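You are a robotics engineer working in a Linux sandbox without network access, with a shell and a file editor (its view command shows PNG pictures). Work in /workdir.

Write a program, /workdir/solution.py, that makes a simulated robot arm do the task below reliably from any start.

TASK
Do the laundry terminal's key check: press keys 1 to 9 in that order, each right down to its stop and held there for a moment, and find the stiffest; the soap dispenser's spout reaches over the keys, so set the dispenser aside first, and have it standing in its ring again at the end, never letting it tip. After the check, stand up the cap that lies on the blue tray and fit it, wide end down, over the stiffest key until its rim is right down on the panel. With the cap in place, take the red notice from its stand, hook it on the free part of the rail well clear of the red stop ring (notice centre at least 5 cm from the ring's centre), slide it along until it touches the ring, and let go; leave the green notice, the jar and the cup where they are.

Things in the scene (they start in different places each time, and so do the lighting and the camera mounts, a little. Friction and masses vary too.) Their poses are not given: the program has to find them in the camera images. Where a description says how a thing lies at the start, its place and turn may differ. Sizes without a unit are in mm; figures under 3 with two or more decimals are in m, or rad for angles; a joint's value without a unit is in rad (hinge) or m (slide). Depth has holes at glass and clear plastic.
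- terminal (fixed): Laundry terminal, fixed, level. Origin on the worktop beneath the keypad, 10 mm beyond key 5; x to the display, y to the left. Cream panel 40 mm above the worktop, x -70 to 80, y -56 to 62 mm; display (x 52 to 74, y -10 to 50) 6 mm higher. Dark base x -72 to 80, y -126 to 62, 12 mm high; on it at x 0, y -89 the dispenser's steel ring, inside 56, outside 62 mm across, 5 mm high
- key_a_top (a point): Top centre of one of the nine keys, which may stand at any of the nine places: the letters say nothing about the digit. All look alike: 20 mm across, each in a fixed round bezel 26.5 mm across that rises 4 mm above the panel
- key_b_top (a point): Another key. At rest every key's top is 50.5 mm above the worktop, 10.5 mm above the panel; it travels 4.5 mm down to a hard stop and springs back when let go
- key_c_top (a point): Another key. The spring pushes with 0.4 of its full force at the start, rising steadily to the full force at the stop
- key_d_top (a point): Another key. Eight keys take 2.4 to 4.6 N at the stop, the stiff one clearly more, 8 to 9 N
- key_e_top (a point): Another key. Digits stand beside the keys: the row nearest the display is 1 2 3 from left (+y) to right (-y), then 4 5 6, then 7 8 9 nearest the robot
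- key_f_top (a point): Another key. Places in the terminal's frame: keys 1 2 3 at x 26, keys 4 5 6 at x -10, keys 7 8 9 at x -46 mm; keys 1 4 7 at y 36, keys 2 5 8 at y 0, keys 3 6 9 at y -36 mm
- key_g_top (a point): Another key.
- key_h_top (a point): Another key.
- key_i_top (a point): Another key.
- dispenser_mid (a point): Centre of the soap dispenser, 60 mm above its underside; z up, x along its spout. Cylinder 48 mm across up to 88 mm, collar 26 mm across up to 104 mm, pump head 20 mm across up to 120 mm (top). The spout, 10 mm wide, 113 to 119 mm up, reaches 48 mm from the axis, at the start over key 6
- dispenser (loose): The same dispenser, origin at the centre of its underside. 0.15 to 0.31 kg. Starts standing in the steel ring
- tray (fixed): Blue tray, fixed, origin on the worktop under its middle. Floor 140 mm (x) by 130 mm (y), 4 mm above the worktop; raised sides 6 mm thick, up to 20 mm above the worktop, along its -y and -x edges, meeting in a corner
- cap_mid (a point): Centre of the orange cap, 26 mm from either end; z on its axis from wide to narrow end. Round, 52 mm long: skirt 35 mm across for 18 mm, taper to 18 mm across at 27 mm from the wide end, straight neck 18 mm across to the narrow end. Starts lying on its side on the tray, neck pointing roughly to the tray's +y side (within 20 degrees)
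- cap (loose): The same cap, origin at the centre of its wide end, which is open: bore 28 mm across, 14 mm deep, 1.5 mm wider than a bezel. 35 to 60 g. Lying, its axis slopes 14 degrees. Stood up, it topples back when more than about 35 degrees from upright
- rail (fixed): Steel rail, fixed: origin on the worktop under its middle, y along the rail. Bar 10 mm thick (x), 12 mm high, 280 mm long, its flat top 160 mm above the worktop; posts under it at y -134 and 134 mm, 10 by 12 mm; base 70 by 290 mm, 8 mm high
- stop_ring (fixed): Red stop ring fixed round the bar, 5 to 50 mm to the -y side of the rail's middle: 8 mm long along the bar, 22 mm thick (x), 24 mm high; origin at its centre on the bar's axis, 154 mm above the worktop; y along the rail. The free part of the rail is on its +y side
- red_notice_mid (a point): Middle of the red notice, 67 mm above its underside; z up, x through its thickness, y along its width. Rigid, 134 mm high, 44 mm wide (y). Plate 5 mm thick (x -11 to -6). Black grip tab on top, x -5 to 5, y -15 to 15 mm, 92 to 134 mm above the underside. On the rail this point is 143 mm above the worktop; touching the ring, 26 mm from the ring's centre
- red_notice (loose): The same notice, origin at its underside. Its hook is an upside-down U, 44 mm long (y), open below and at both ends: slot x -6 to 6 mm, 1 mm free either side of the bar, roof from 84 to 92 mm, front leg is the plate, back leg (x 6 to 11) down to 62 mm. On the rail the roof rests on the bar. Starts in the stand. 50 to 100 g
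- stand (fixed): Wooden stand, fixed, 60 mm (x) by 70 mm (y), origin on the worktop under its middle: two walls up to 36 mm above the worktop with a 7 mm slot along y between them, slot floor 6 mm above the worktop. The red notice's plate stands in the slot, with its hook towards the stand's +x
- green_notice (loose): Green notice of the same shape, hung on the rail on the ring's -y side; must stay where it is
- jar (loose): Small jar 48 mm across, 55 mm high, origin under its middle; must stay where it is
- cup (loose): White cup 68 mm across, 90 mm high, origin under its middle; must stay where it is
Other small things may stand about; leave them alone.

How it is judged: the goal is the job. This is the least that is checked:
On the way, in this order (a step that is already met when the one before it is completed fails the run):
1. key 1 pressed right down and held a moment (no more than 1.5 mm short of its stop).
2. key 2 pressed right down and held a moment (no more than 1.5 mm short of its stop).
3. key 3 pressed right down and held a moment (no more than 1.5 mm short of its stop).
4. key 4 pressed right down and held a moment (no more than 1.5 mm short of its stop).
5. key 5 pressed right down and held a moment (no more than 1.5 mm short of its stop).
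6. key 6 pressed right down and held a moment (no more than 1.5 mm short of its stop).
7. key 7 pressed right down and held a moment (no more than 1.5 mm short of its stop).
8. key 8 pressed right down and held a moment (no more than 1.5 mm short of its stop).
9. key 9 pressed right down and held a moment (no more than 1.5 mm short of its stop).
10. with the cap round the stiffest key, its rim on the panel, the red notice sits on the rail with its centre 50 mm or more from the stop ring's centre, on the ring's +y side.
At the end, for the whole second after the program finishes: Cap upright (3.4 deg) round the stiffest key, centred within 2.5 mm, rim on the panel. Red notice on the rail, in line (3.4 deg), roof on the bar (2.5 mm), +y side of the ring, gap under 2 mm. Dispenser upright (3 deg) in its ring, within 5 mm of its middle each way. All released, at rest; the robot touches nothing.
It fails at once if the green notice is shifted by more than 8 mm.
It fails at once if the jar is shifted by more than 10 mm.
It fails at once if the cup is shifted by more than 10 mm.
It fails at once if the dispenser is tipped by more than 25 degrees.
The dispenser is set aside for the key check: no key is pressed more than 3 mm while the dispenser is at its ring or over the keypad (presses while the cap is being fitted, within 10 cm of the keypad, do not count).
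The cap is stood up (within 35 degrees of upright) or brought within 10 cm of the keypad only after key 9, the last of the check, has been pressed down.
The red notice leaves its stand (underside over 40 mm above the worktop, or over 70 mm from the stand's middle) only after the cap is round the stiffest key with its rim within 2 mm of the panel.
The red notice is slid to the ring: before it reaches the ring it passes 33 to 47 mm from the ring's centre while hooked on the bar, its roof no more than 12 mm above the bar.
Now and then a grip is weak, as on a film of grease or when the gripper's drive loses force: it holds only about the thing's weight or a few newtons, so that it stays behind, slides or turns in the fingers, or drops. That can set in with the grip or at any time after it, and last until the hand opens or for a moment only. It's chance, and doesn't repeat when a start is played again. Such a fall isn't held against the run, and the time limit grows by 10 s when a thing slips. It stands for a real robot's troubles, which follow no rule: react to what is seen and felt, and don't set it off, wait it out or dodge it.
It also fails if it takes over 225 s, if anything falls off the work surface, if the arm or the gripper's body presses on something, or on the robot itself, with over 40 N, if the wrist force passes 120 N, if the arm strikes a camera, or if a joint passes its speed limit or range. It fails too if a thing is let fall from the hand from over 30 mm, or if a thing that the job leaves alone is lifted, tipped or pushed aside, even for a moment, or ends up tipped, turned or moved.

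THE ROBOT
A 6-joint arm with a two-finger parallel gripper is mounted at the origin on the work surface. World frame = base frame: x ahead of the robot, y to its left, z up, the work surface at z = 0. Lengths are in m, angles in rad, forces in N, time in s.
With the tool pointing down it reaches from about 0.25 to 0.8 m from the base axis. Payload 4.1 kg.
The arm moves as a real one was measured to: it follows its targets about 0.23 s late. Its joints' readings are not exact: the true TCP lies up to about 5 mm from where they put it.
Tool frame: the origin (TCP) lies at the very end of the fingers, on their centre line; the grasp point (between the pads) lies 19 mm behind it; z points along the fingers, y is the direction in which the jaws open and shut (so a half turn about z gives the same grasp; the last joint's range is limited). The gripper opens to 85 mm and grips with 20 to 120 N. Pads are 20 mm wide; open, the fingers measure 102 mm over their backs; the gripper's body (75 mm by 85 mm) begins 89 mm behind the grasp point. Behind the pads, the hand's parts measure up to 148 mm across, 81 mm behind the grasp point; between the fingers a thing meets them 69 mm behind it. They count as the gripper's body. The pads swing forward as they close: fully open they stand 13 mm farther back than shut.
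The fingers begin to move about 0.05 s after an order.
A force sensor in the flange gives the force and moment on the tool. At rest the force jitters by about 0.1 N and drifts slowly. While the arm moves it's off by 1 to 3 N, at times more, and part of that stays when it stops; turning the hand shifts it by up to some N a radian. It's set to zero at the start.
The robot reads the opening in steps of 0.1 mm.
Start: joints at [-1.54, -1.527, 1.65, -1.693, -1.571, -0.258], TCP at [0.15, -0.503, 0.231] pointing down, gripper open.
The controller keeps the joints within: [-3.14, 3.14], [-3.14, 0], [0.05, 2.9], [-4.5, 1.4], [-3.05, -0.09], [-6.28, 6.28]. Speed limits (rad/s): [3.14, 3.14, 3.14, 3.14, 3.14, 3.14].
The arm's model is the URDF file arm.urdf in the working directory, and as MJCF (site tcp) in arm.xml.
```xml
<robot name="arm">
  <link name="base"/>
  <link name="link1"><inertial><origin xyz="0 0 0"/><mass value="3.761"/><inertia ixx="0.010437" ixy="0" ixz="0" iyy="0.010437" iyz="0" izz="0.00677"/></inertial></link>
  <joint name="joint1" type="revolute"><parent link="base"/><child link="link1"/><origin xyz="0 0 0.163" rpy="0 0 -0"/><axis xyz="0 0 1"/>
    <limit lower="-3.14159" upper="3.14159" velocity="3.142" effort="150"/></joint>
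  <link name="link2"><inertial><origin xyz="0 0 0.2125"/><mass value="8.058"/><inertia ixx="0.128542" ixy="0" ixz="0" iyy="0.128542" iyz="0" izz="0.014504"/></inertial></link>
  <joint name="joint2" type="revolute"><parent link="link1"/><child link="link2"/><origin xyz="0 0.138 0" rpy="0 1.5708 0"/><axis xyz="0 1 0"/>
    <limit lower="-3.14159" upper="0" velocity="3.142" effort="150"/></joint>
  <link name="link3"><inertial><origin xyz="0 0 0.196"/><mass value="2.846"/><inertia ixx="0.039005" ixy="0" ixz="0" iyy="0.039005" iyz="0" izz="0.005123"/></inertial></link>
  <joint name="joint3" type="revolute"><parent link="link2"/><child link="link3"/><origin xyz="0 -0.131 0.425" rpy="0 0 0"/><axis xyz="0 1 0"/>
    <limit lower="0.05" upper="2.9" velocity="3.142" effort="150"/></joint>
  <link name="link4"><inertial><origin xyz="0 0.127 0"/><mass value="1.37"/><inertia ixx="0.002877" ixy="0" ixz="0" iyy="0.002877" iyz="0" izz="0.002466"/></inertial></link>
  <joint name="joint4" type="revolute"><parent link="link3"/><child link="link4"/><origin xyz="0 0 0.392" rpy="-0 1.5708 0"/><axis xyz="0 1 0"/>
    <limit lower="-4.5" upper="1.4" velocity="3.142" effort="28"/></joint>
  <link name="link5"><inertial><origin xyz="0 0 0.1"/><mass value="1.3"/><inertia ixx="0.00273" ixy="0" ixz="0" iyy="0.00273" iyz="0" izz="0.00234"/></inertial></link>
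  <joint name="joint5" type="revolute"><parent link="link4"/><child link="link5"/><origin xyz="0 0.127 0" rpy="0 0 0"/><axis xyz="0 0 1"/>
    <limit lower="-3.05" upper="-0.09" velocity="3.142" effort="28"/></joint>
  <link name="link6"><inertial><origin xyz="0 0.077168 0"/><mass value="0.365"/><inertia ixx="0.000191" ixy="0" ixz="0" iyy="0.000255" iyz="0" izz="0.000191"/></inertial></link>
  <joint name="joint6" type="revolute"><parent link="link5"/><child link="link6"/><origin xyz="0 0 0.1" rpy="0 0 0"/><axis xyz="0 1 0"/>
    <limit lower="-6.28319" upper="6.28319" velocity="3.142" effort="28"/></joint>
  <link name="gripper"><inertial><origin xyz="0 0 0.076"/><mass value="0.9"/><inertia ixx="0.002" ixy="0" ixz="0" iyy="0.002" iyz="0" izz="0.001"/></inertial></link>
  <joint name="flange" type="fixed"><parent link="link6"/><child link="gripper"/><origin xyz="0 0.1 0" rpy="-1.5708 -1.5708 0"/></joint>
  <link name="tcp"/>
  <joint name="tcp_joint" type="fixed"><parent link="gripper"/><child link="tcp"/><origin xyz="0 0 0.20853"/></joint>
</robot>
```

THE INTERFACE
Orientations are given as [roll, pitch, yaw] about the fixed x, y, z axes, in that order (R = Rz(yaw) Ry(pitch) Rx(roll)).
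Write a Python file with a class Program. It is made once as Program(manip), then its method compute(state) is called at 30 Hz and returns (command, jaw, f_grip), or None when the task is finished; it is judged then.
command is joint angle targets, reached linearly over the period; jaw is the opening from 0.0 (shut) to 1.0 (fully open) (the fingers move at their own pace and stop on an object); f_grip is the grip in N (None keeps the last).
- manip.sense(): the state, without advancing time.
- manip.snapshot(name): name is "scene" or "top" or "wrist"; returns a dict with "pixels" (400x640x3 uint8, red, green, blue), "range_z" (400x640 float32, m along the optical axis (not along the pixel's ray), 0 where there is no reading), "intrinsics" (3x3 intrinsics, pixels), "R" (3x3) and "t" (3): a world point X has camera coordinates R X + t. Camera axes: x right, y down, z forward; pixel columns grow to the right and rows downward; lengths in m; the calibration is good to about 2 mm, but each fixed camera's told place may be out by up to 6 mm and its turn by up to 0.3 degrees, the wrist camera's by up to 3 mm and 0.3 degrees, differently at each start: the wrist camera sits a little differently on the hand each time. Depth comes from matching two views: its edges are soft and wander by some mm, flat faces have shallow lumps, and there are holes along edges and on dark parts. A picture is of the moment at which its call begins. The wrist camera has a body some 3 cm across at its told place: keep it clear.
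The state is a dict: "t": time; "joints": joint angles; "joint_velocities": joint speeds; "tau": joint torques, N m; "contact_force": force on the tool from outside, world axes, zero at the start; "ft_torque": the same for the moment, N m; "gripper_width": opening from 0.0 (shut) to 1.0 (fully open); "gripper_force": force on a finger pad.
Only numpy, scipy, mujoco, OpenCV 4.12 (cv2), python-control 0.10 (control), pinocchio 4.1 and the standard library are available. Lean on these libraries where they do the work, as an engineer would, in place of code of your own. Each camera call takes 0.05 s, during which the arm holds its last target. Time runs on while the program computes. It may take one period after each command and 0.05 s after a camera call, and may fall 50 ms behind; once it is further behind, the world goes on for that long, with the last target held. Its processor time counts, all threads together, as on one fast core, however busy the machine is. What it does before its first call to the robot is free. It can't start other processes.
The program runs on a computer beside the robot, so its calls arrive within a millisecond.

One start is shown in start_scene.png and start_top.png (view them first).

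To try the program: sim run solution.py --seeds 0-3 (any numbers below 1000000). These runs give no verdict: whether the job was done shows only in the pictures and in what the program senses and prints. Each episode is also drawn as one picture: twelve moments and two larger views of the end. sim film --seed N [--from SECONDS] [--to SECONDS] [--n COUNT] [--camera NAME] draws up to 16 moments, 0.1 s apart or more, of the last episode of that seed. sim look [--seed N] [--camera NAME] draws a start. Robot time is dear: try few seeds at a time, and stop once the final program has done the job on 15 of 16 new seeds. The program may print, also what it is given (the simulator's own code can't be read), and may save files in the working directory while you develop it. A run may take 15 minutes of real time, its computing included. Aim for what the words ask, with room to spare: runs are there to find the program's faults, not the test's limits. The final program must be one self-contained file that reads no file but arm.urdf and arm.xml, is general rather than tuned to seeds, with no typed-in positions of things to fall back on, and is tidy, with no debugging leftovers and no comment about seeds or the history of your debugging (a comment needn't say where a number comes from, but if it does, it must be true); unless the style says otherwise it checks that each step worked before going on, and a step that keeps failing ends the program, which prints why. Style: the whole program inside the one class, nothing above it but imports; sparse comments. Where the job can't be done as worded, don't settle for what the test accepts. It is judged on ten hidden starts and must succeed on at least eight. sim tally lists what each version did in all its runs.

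```bash
cd /workdir; ls -la; cat arm.xml; sim --help; nproc; python -V
```

View /workdir/start_scene.png

View /workdir/start_top.png

```text
total 648
drwxr-xr-x  3 agent agent   4096 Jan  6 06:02 .
drwxr-xr-x 23 root  root    4096 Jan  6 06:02 ..
-rw-r--r--  1 agent agent   2854 Jan  1  1970 arm.urdf
-rw-r--r--  1 agent agent   1909 Jan  1  1970 arm.xml
drwxr-xr-x  2 agent agent   4096 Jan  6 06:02 pics
-rw-r--r--  1 agent agent 321015 Jan  1  1970 start_scene.png
-rw-r--r--  1 agent agent 316902 Jan  1  1970 start_top.png
<mujoco model="arm">
  <compiler angle="radian" eulerseq="XYZ"/>
  <worldbody>
    <body name="link1" pos="0 0 0.163" euler="0 0 -0">
      <joint name="joint1" axis="0 0 1" range="-3.14159 3.14159" armature="2.92"/>
      <inertial pos="0 0 0" mass="3.761" fullinertia="0.010437 0.010437 0.00677 0 0 0"/>
      <body name="link2" pos="0 0.138 0" euler="0 1.5708 0">
        <joint name="joint2" axis="0 1 0" range="-3.14159 0" armature="2.92"/>
        <inertial pos="0 0 0.2125" mass="8.058" fullinertia="0.128542 0.128542 0.014504 0 0 0"/>
        <body name="link3" pos="0 -0.131 0.425" euler="0 0 0">
          <joint name="joint3" axis="0 1 0" range="0.05 2.9" armature="2.59"/>
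          <inertial pos="0 0 0.196" mass="2.846" fullinertia="0.039005 0.039005 0.005123 0 0 0"/>
          <body name="link4" pos="0 0 0.392" euler="-0 1.5708 0">
            <joint name="joint4" axis="0 1 0" range="-4.5 1.4" armature="0.303"/>
            <inertial pos="0 0.127 0" mass="1.37" fullinertia="0.002877 0.002877 0.002466 0 0 0"/>
            <body name="link5" pos="0 0.127 0" euler="0 0 0">
              <joint name="joint5" axis="0 0 1" range="-3.05 -0.09" armature="0.298"/>
              <inertial pos="0 0 0.1" mass="1.3" fullinertia="0.00273 0.00273 0.00234 0 0 0"/>
              <body name="link6" pos="0 0 0.1" euler="0 0 0">
                <joint name="joint6" axis="0 1 0" range="-6.28319 6.28319" armature="0.292"/>
                <inertial pos="0 0.077168 0" mass="0.365" fullinertia="0.000191 0.000255 0.000191 0 0 0"/>
                <body name="gripper" pos="0 0.1 0" euler="-1.5708 -1.5708 0">
                  <inertial pos="0 0 0.076" mass="0.9" diaginertia="0.002 0.002 0.001"/>
                  <site name="tcp" pos="0 0 0.20853"/>
                </body>
              </body>
            </body>
          </body>
        </body>
      </body>
    </body>
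  </worldbody>
</mujoco>usage: sim [-h] {run,look,film,tally} ...

positional arguments:
  {run,look,film,tally}

options:
  -h, --help            show this help message and exit
4
Python 3.13.15
```

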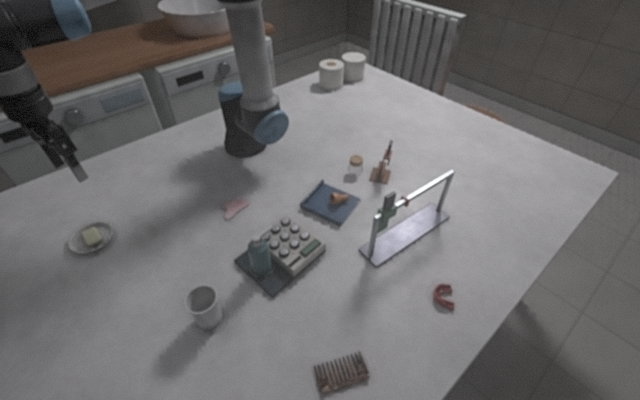

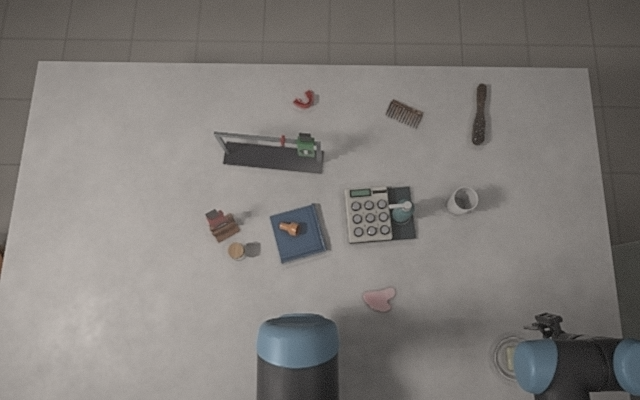

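```bash
cd /workdir; for c in run look film tally; do sim $c --help; done; ls pics; for s in 1 2 3 4 5 6; do sim look --seed $s --camera top; done; sim look --seed 1 --camera wrist; pip list 2>/dev/null
```

```text
usage: sim run [-h] [--seeds SEEDS] [--film] program

positional arguments:
  program

options:
  -h, --help     show this help message and exit
  --seeds SEEDS
  --film
usage: sim look [-h] [--seed SEED] [--camera CAMERA]

options:
  -h, --help       show this help message and exit
  --seed SEED
  --camera CAMERA
usage: sim film [-h] [--seed SEED] [--from START] [--to STOP] [--n N]
                [--camera CAMERA]

options:
  -h, --help       show this help message and exit
  --seed SEED
  --from START
  --to STOP
  --n N
  --camera CAMERA
usage: sim tally [-h] [program]

positional arguments:
  program

options:
  -h, --help  show this help message and exit
picture: /workdir/pics/look_1.png
picture: /workdir/pics/look_2.png
picture: /workdir/pics/look_3.png
picture: /workdir/pics/look_4.png
picture: /workdir/pics/look_5.png
picture: /workdir/pics/look_6.png
picture: /workdir/pics/look_7.png
```

```bash
cd /workdir; python -c "
import cv2,numpy as np
im=[cv2.imread(f'pics/look_{i}.png') for i in range(1,8)]
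print([i.shape for i in im])
cv2.imwrite('pics/m.png',np.vstack([np.hstack(im[i:i+2]) for i in (0,2,4)]))"
```

View /workdir/pics/m.png

View /workdir/pics/look_7.png

```text
[(400, 640, 3), (400, 640, 3), (400, 640, 3), (400, 640, 3), (400, 640, 3), (400, 640, 3), (400, 640, 3)]
```

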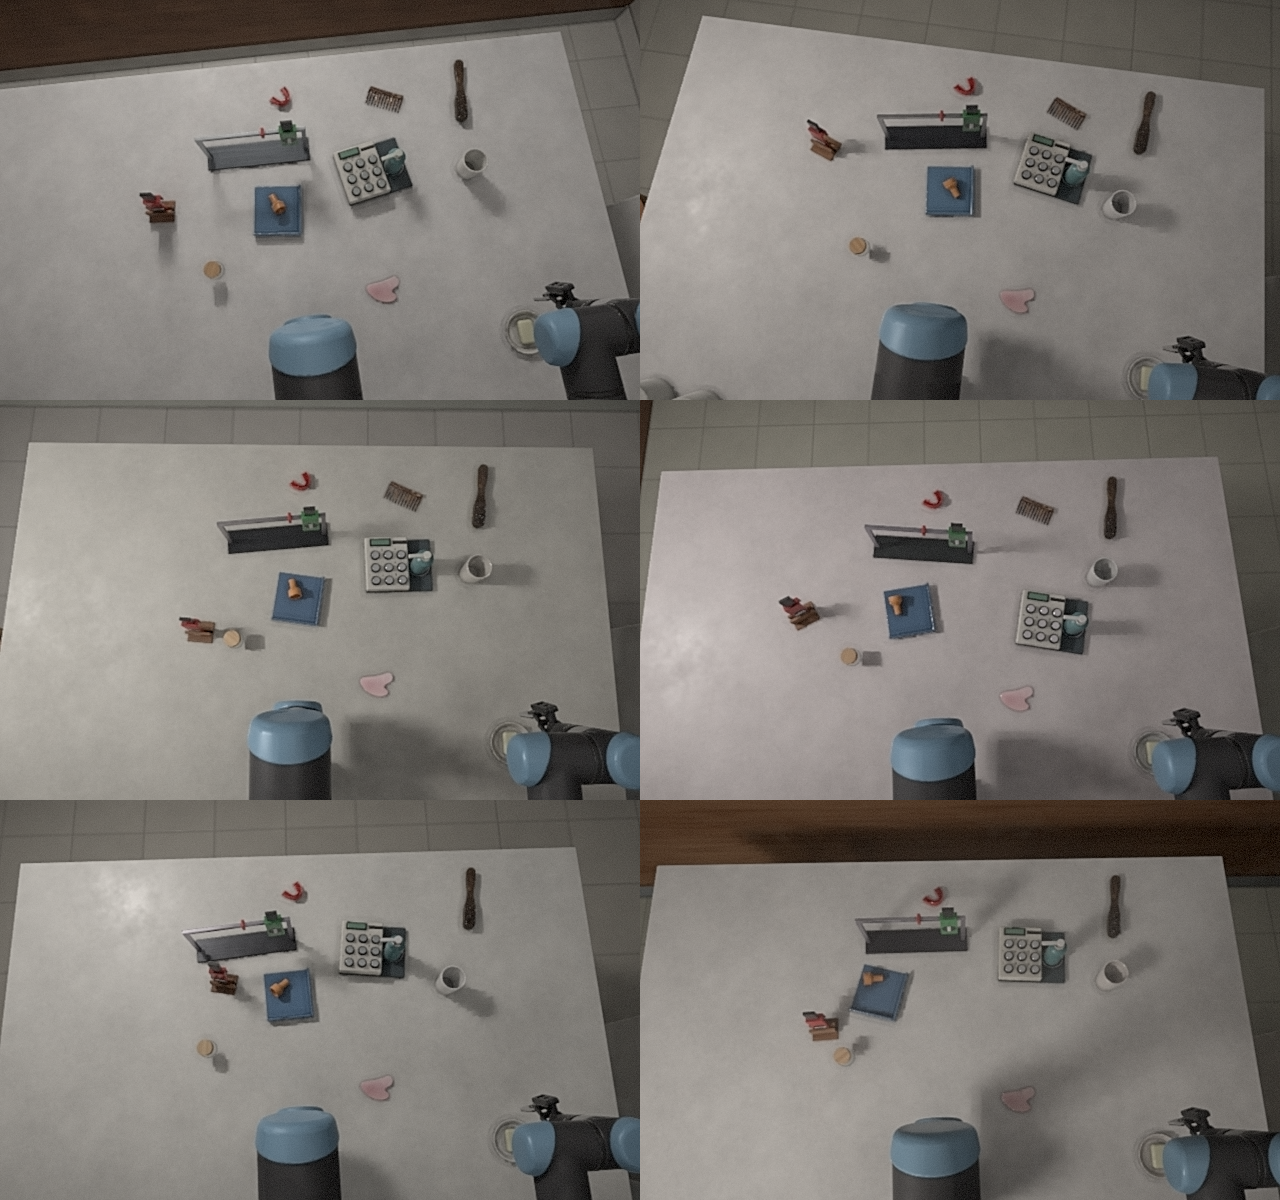

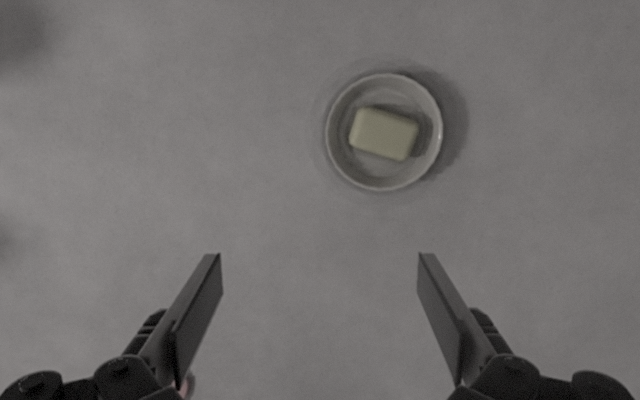

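```bash
cd /workdir; mkdir -p data; cat > probe0.py <<'E'
import numpy as np, pickle, time
class Program:
    def __init__(s,m): s.m=m; s.n=0
    def compute(s,st):
        s.n+=1
        if s.n==1:
            s.q=st['joints']; print(st)
            s.d={k:s.m.snapshot(k) for k in('scene','top','wrist')}; s.d['st']=st
            pickle.dump(s.d,open('data/start_%d.pkl'%int(abs(s.d['top']['t'][0])*1e7),'wb'))
            for k in('scene','top','wrist'):
                c=s.d[k];print(k,c['intrinsics'],c['R'],-np.array(c['R']).T@c['t'])
        return None
E
time sim run probe0.py --seeds 0; ls data
```

```text
seed 0: ran (1.45 s)
  peaks (forces smoothed over 0.04 s; joint_speed as a share of its limit): {'wrist_N': 0.01, 'joint_speed': 0.0}
  printed:
    {'t': 0.0, 'joints': array([-1.540116, -1.527108,  1.64964 , -1.693188, -1.5708  , -0.258144]), 'joint_velocities': array([ 7.52878346e-04, -2.44274636e-04, -1.22829262e-03, -9.74195334e-04,
           -1.28537605e-03, -8.45126652e-05]), 'tau': array([ 5.00998576e-02, -2.47224099e+01, -2.29572997e+01, -2.57957450e+00,
           -1.29770661e-02,  2.40219476e-02]), 'contact_force': array([0., 0., 0.]), 'ft_torque': array([-5.63190715e-05, -7.92427328e-04,  4.79347532e-04]), 'gripper_force': 0.0, 'gripper_width': 0.9996955503512881}
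    scene [[342.25988813   0.         320.41274012]
     [  0.         342.25988813 195.24175247]
     [  0.           0.           1.        ]] [[ 0.6667766   0.74524207  0.00481804]
     [ 0.5157859  -0.4567938  -0.72477881]
     [-0.53793481  0.48575063 -0.68896478]] [ 0.95963471 -0.50246997  0.73899821]
    top [[451.55268809   0.         324.12098699]
     [  0.         451.55268809 201.81171149]
     [  0.           0.           1.        ]] [[ 0.02215963 -0.99974786  0.00362788]
     [-0.97696113 -0.02242472 -0.21223592]
     [ 0.21226377  0.00115878 -0.97721172]] [ 0.22789026 -0.05409966  1.24231728]
    wrist [[435.20287123   0.         323.30190923]
     [  0.         435.20287123 197.85709678]
     [  0.           0.           1.        ]] [[-9.58872393e-01 -2.83837474e-01 -1.52622227e-04]
     [-2.72902874e-01  9.21784562e-01  2.75385625e-01]
     [-7.80240754e-02  2.64101325e-01 -9.61333831e-01]] [ 0.17235789 -0.58363273  0.42025597]
1 run
start_636429.pkl

real	0m15.441s
user	0m0.107s
sys	0m0.048s
```

```bash
cd /workdir; cat > ut.py <<'E'
import numpy as np, pickle, cv2
def cloud(c):
    K=np.array(c['intrinsics']);z=c['range_z'];v,u=np.mgrid[:400,:640]
    P=np.stack([(u-K[0,2])/K[0,0]*z,(v-K[1,2])/K[1,1]*z,z],-1)
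    return (P-c['t'])@np.array(c['R'])
def hm(c,lo=-.01,hi=.17):
    P=cloud(c);h=cv2.applyColorMap(np.clip((P[...,2]-lo)/(hi-lo)*255,0,255).astype('u1'),cv2.COLORMAP_TURBO);h[c['range_z']==0]=0;return h
E
python -c "
from ut import *
import mujoco
d=pickle.load(open('data/start_636429.pkl','rb'))
c=d['top'];a=np.vstack([c['pixels'][70:320,170:520,::-1],hm(c)[70:320,170:520]])
c=d['scene'];b=np.vstack([c['pixels'][100:350,150:500,::-1],hm(c)[100:350,150:500]])
cv2.imwrite('pics/m.png',cv2.resize(np.hstack([a,b]),None,fx=2.4,fy=2.4,interpolation=cv2.INTER_CUBIC))
for k in ('top','scene','wrist'):
  P=cloud(d[k]);z=P[...,2][d[k]['range_z']>0];z=z[abs(z)<.02];print(k,np.percentile(z,[5,25,50,75,95]))
m=mujoco.MjModel.from_xml_path('arm.xml');D=mujoco.MjData(m);D.qpos[:]=d['st']['joints'];mujoco.mj_forward(m,D)
R=D.site_xmat[0].reshape(3,3);p=D.site_xpos[0];c=d['wrist'];print(R,p,R.T@(-c['R'].T@c['t']-p),R.T@c['R'].T)
"
```

View /workdir/pics/m.png

```text
top [-0.00755009 -0.00402386 -0.00159193  0.00088023  0.00507303]
scene [0.00281168 0.00554899 0.00735191 0.00941512 0.01376302]
wrist [-0.00279456 -0.00152112 -0.00048912  0.00058022  0.00466095]
[[ 2.84828967e-01 -9.58578353e-01 -1.17224828e-05]
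 [-9.58578343e-01 -2.84828965e-01  1.46444796e-04]
 [-1.43717714e-04 -3.04748019e-05 -9.99999989e-01]] [ 0.1495053  -0.50322924  0.23113577] [ 0.08355495  0.00098948 -0.18913224] [[-1.03415590e-03 -9.61372939e-01 -2.75247166e-01]
 [ 9.99999458e-01 -9.60548335e-04 -4.02220887e-04]
 [ 1.22296069e-04 -2.75247433e-01  9.61373411e-01]]
```

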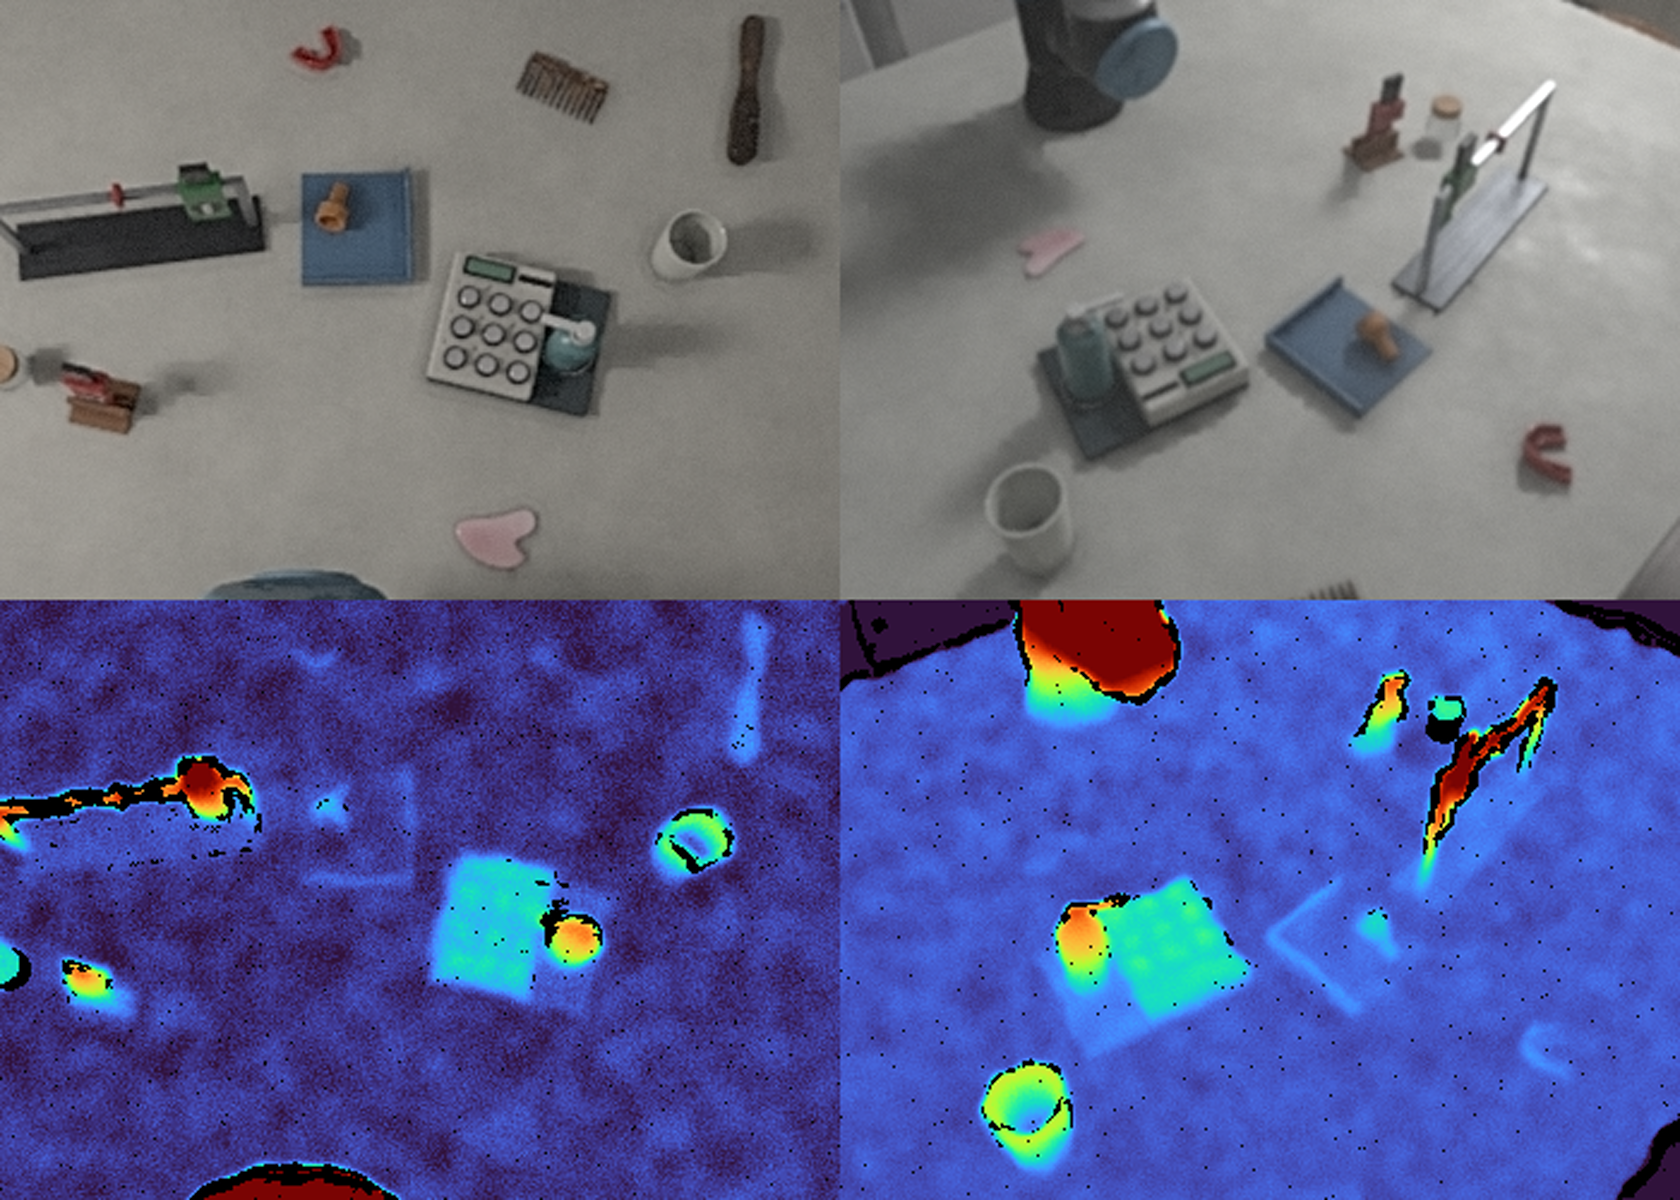

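```bash
cd /workdir; cat > core.py <<'E'
import cv2
import mujoco
import numpy as np
from scipy import ndimage
from scipy.optimize import least_squares
from scipy.spatial.transform import Rotation
import pickle

class Core:
    DT = 1 / 30
    def __init__(self, manip):
        self.manip = manip
        self.model = mujoco.MjModel.from_xml_path("arm.xml")
        self.data = mujoco.MjData(self.model)
        self.q = None
        self.jaw, self.grip = 1.0, 40.0
        self.steps = self.job()
        self.log=[]; self.snaps=[]
    def compute(self, state):
        self.state = state
        if self.q is None:
            self.q = np.array(state["joints"])
        try:
            next(self.steps)
        except StopIteration:
            pickle.dump((self.log,self.snaps),open('data/p_%d.pkl'%int(abs(self.snaps[0]['t'][0])*1e7),'wb'))
            return None
        self.log.append(dict(state,cmd=self.q.copy(),T=self.tcp(),Tc=self.fk(self.q)))
        return self.q.copy(), self.jaw, self.grip
    def fk(self, q):
        self.data.qpos[:] = q
        mujoco.mj_kinematics(self.model, self.data)
        T = np.eye(4)
        T[:3, :3], T[:3, 3] = self.data.site_xmat[0].reshape(3, 3), self.data.site_xpos[0]
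        return T
    def tcp(self): return self.fk(self.state['joints'])
    def ik(self, T, q):
        q, J = q.copy(), np.zeros((6, 6))
        for _ in range(40):
            now = self.fk(q)
            err = np.r_[T[:3, 3] - now[:3, 3], cv2.Rodrigues(T[:3, :3] @ now[:3, :3].T)[0].ravel()]
            if np.abs(err).max() < 2e-5:
                return q
            mujoco.mj_comPos(self.model, self.data)
            mujoco.mj_jacSite(self.model, self.data, J[:3], J[3:], 0)
            dq = J.T @ np.linalg.solve(J @ J.T + 1e-6 * np.eye(6), err)
            q += dq * min(1, 0.4 / np.abs(dq).max())
    def down(self,p,yaw):
        T=np.eye(4);T[:3,:3]=Rotation.from_euler('xyz',[np.pi,0,yaw]).as_matrix();T[:3,3]=p;return T
    def wait(self,s):
        for _ in range(round(s/self.DT)): yield
    def move(self,T,v=.35,w=1.4):
        A=self.fk(self.q);rv=Rotation.from_matrix(T[:3,:3]@A[:3,:3].T).as_rotvec()
        d=np.linalg.norm(T[:3,3]-A[:3,3]);n=int(max(d/v*1.5,np.linalg.norm(rv)/w*1.5,np.sqrt(d*6/1.5),.2)/self.DT)
        for i in range(1,n+1):
            s=i/n;s=s*s*(3-2*s);B=np.eye(4);B[:3,:3]=Rotation.from_rotvec(rv*s).as_matrix()@A[:3,:3];B[:3,3]=A[:3,3]*(1-s)+T[:3,3]*s
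            self.q=self.ik(B,self.q);yield
    def snap(self,name,tag=''):
        c=self.manip.snapshot(name);c=dict(c,name=name,tag=tag,T=self.tcp(),st=self.state);self.snaps.append(dict(c))
        K=c['intrinsics'];z=c['range_z'];v,u=np.mgrid[:400,:640]
        P=(np.stack([(u-K[0,2])/K[0,0]*z,(v-K[1,2])/K[1,1]*z,z],-1)-c['t'])@c['R'];P[z==0]=np.nan
        c['P']=P;c['hsv']=cv2.cvtColor(c['pixels'],cv2.COLOR_RGB2HSV);return c
    def big(self,m):
        l,n=ndimage.label(m);return l==1+np.argmax(np.bincount(l.ravel())[1:])
    def coarse(self):
        c=self.snap('top');self.snap('scene');P=c['P'];h,s,v=np.moveaxis(c['hsv'],-1,0);z=P[...,2];z=z-np.median(z[abs(z)<.02])
        ws=(P[...,0]>.2)&(np.hypot(P[...,0],P[...,1])<.9)&(z>-.02)&(z<.25)
        self.tray=np.median(P[self.big(ws&(h>98)&(h<118)&(s>90)&(z<.03))],0)
        self.term=np.median(P[self.big(ndimage.binary_opening(ws&(z>.03)&(z<.06),iterations=3))],0)
        self.note=np.median(P[self.big(ws&((h<6)|(h>172))&(s>100)&(z>.04)&(z<.125))],0)
        r=self.big(ndimage.binary_dilation(ws&(z>.12),iterations=5))&ws&(z>.12);self.rail=(P[r].min(0)+P[r].max(0))/2
        print(self.tray,self.term,self.note,self.rail)
E
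cat core.py > probe1.py; cat >> probe1.py <<'E'
class Program(Core):
    def job(self):
        self.coarse()
        def look(p,z,yaw,tag,back=.02):
            yield from self.move(self.down([p[0]-back*np.cos(yaw),p[1]-back*np.sin(yaw),z],yaw));yield from self.wait(.6);self.snap('wrist',tag)
        yield from self.move(self.down([.3,-.4,.28],-.8))
        yield from look(self.term,.26,0,'term')
        for y in (0,1.5,0,-1.5): yield from look(self.term,.15,y,'term')
        self.jaw=0
        yield from look(self.term,.26,0,'term');self.jaw=1
        yield from look(self.tray,.26,0,'tray')
        yield from look(self.tray,.13,0,'tray')
        yield from look(self.tray,.26,0,'tray')
        yield from look(self.note,.26,0,'note')
        yield from look(self.note,.17,0,'note')
        yield from look(self.note,.17,1.5,'note')
        yield from look(self.note,.26,1.5,'note')
        yield from look(self.rail,.26,1.5,'rail')
        yield from look(self.rail,.26,0,'rail')
        yield from look(self.rail+[0,.04,0],.23,-1.5,'rail')
E
time sim run probe1.py --seeds 0-1; ls data
```

```text
seed 0: ran (31.57 s)
  peaks (forces smoothed over 0.04 s; joint_speed as a share of its limit): {'wrist_N': 1.18, 'joint_speed': 0.46}
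  printed:
    [ 0.62403304 -0.08115707  0.00161135] [ 0.48372184 -0.19105464  0.0405427 ] [0.39824496 0.24232908 0.08482599] [0.59643626 0.23078395 0.15961001]
seed 1: ran (32.23 s)
  peaks (forces smoothed over 0.04 s; joint_speed as a share of its limit): {'wrist_N': 1.14, 'joint_speed': 0.46}
  printed:
    [0.49151515 0.01291536 0.0045927 ] [ 0.56856213 -0.17556585  0.04149645] [0.53427797 0.376005   0.07958147] [0.6648482  0.10525664 0.1605122 ]
seed 0 drawn, picture: /workdir/pics/film_3_0.png
seed 1 drawn, picture: /workdir/pics/film_3_1.png
2 run
p_54120.pkl
p_636429.pkl
start_636429.pkl

real	2m33.355s
user	0m0.073s
sys	0m0.091s
```

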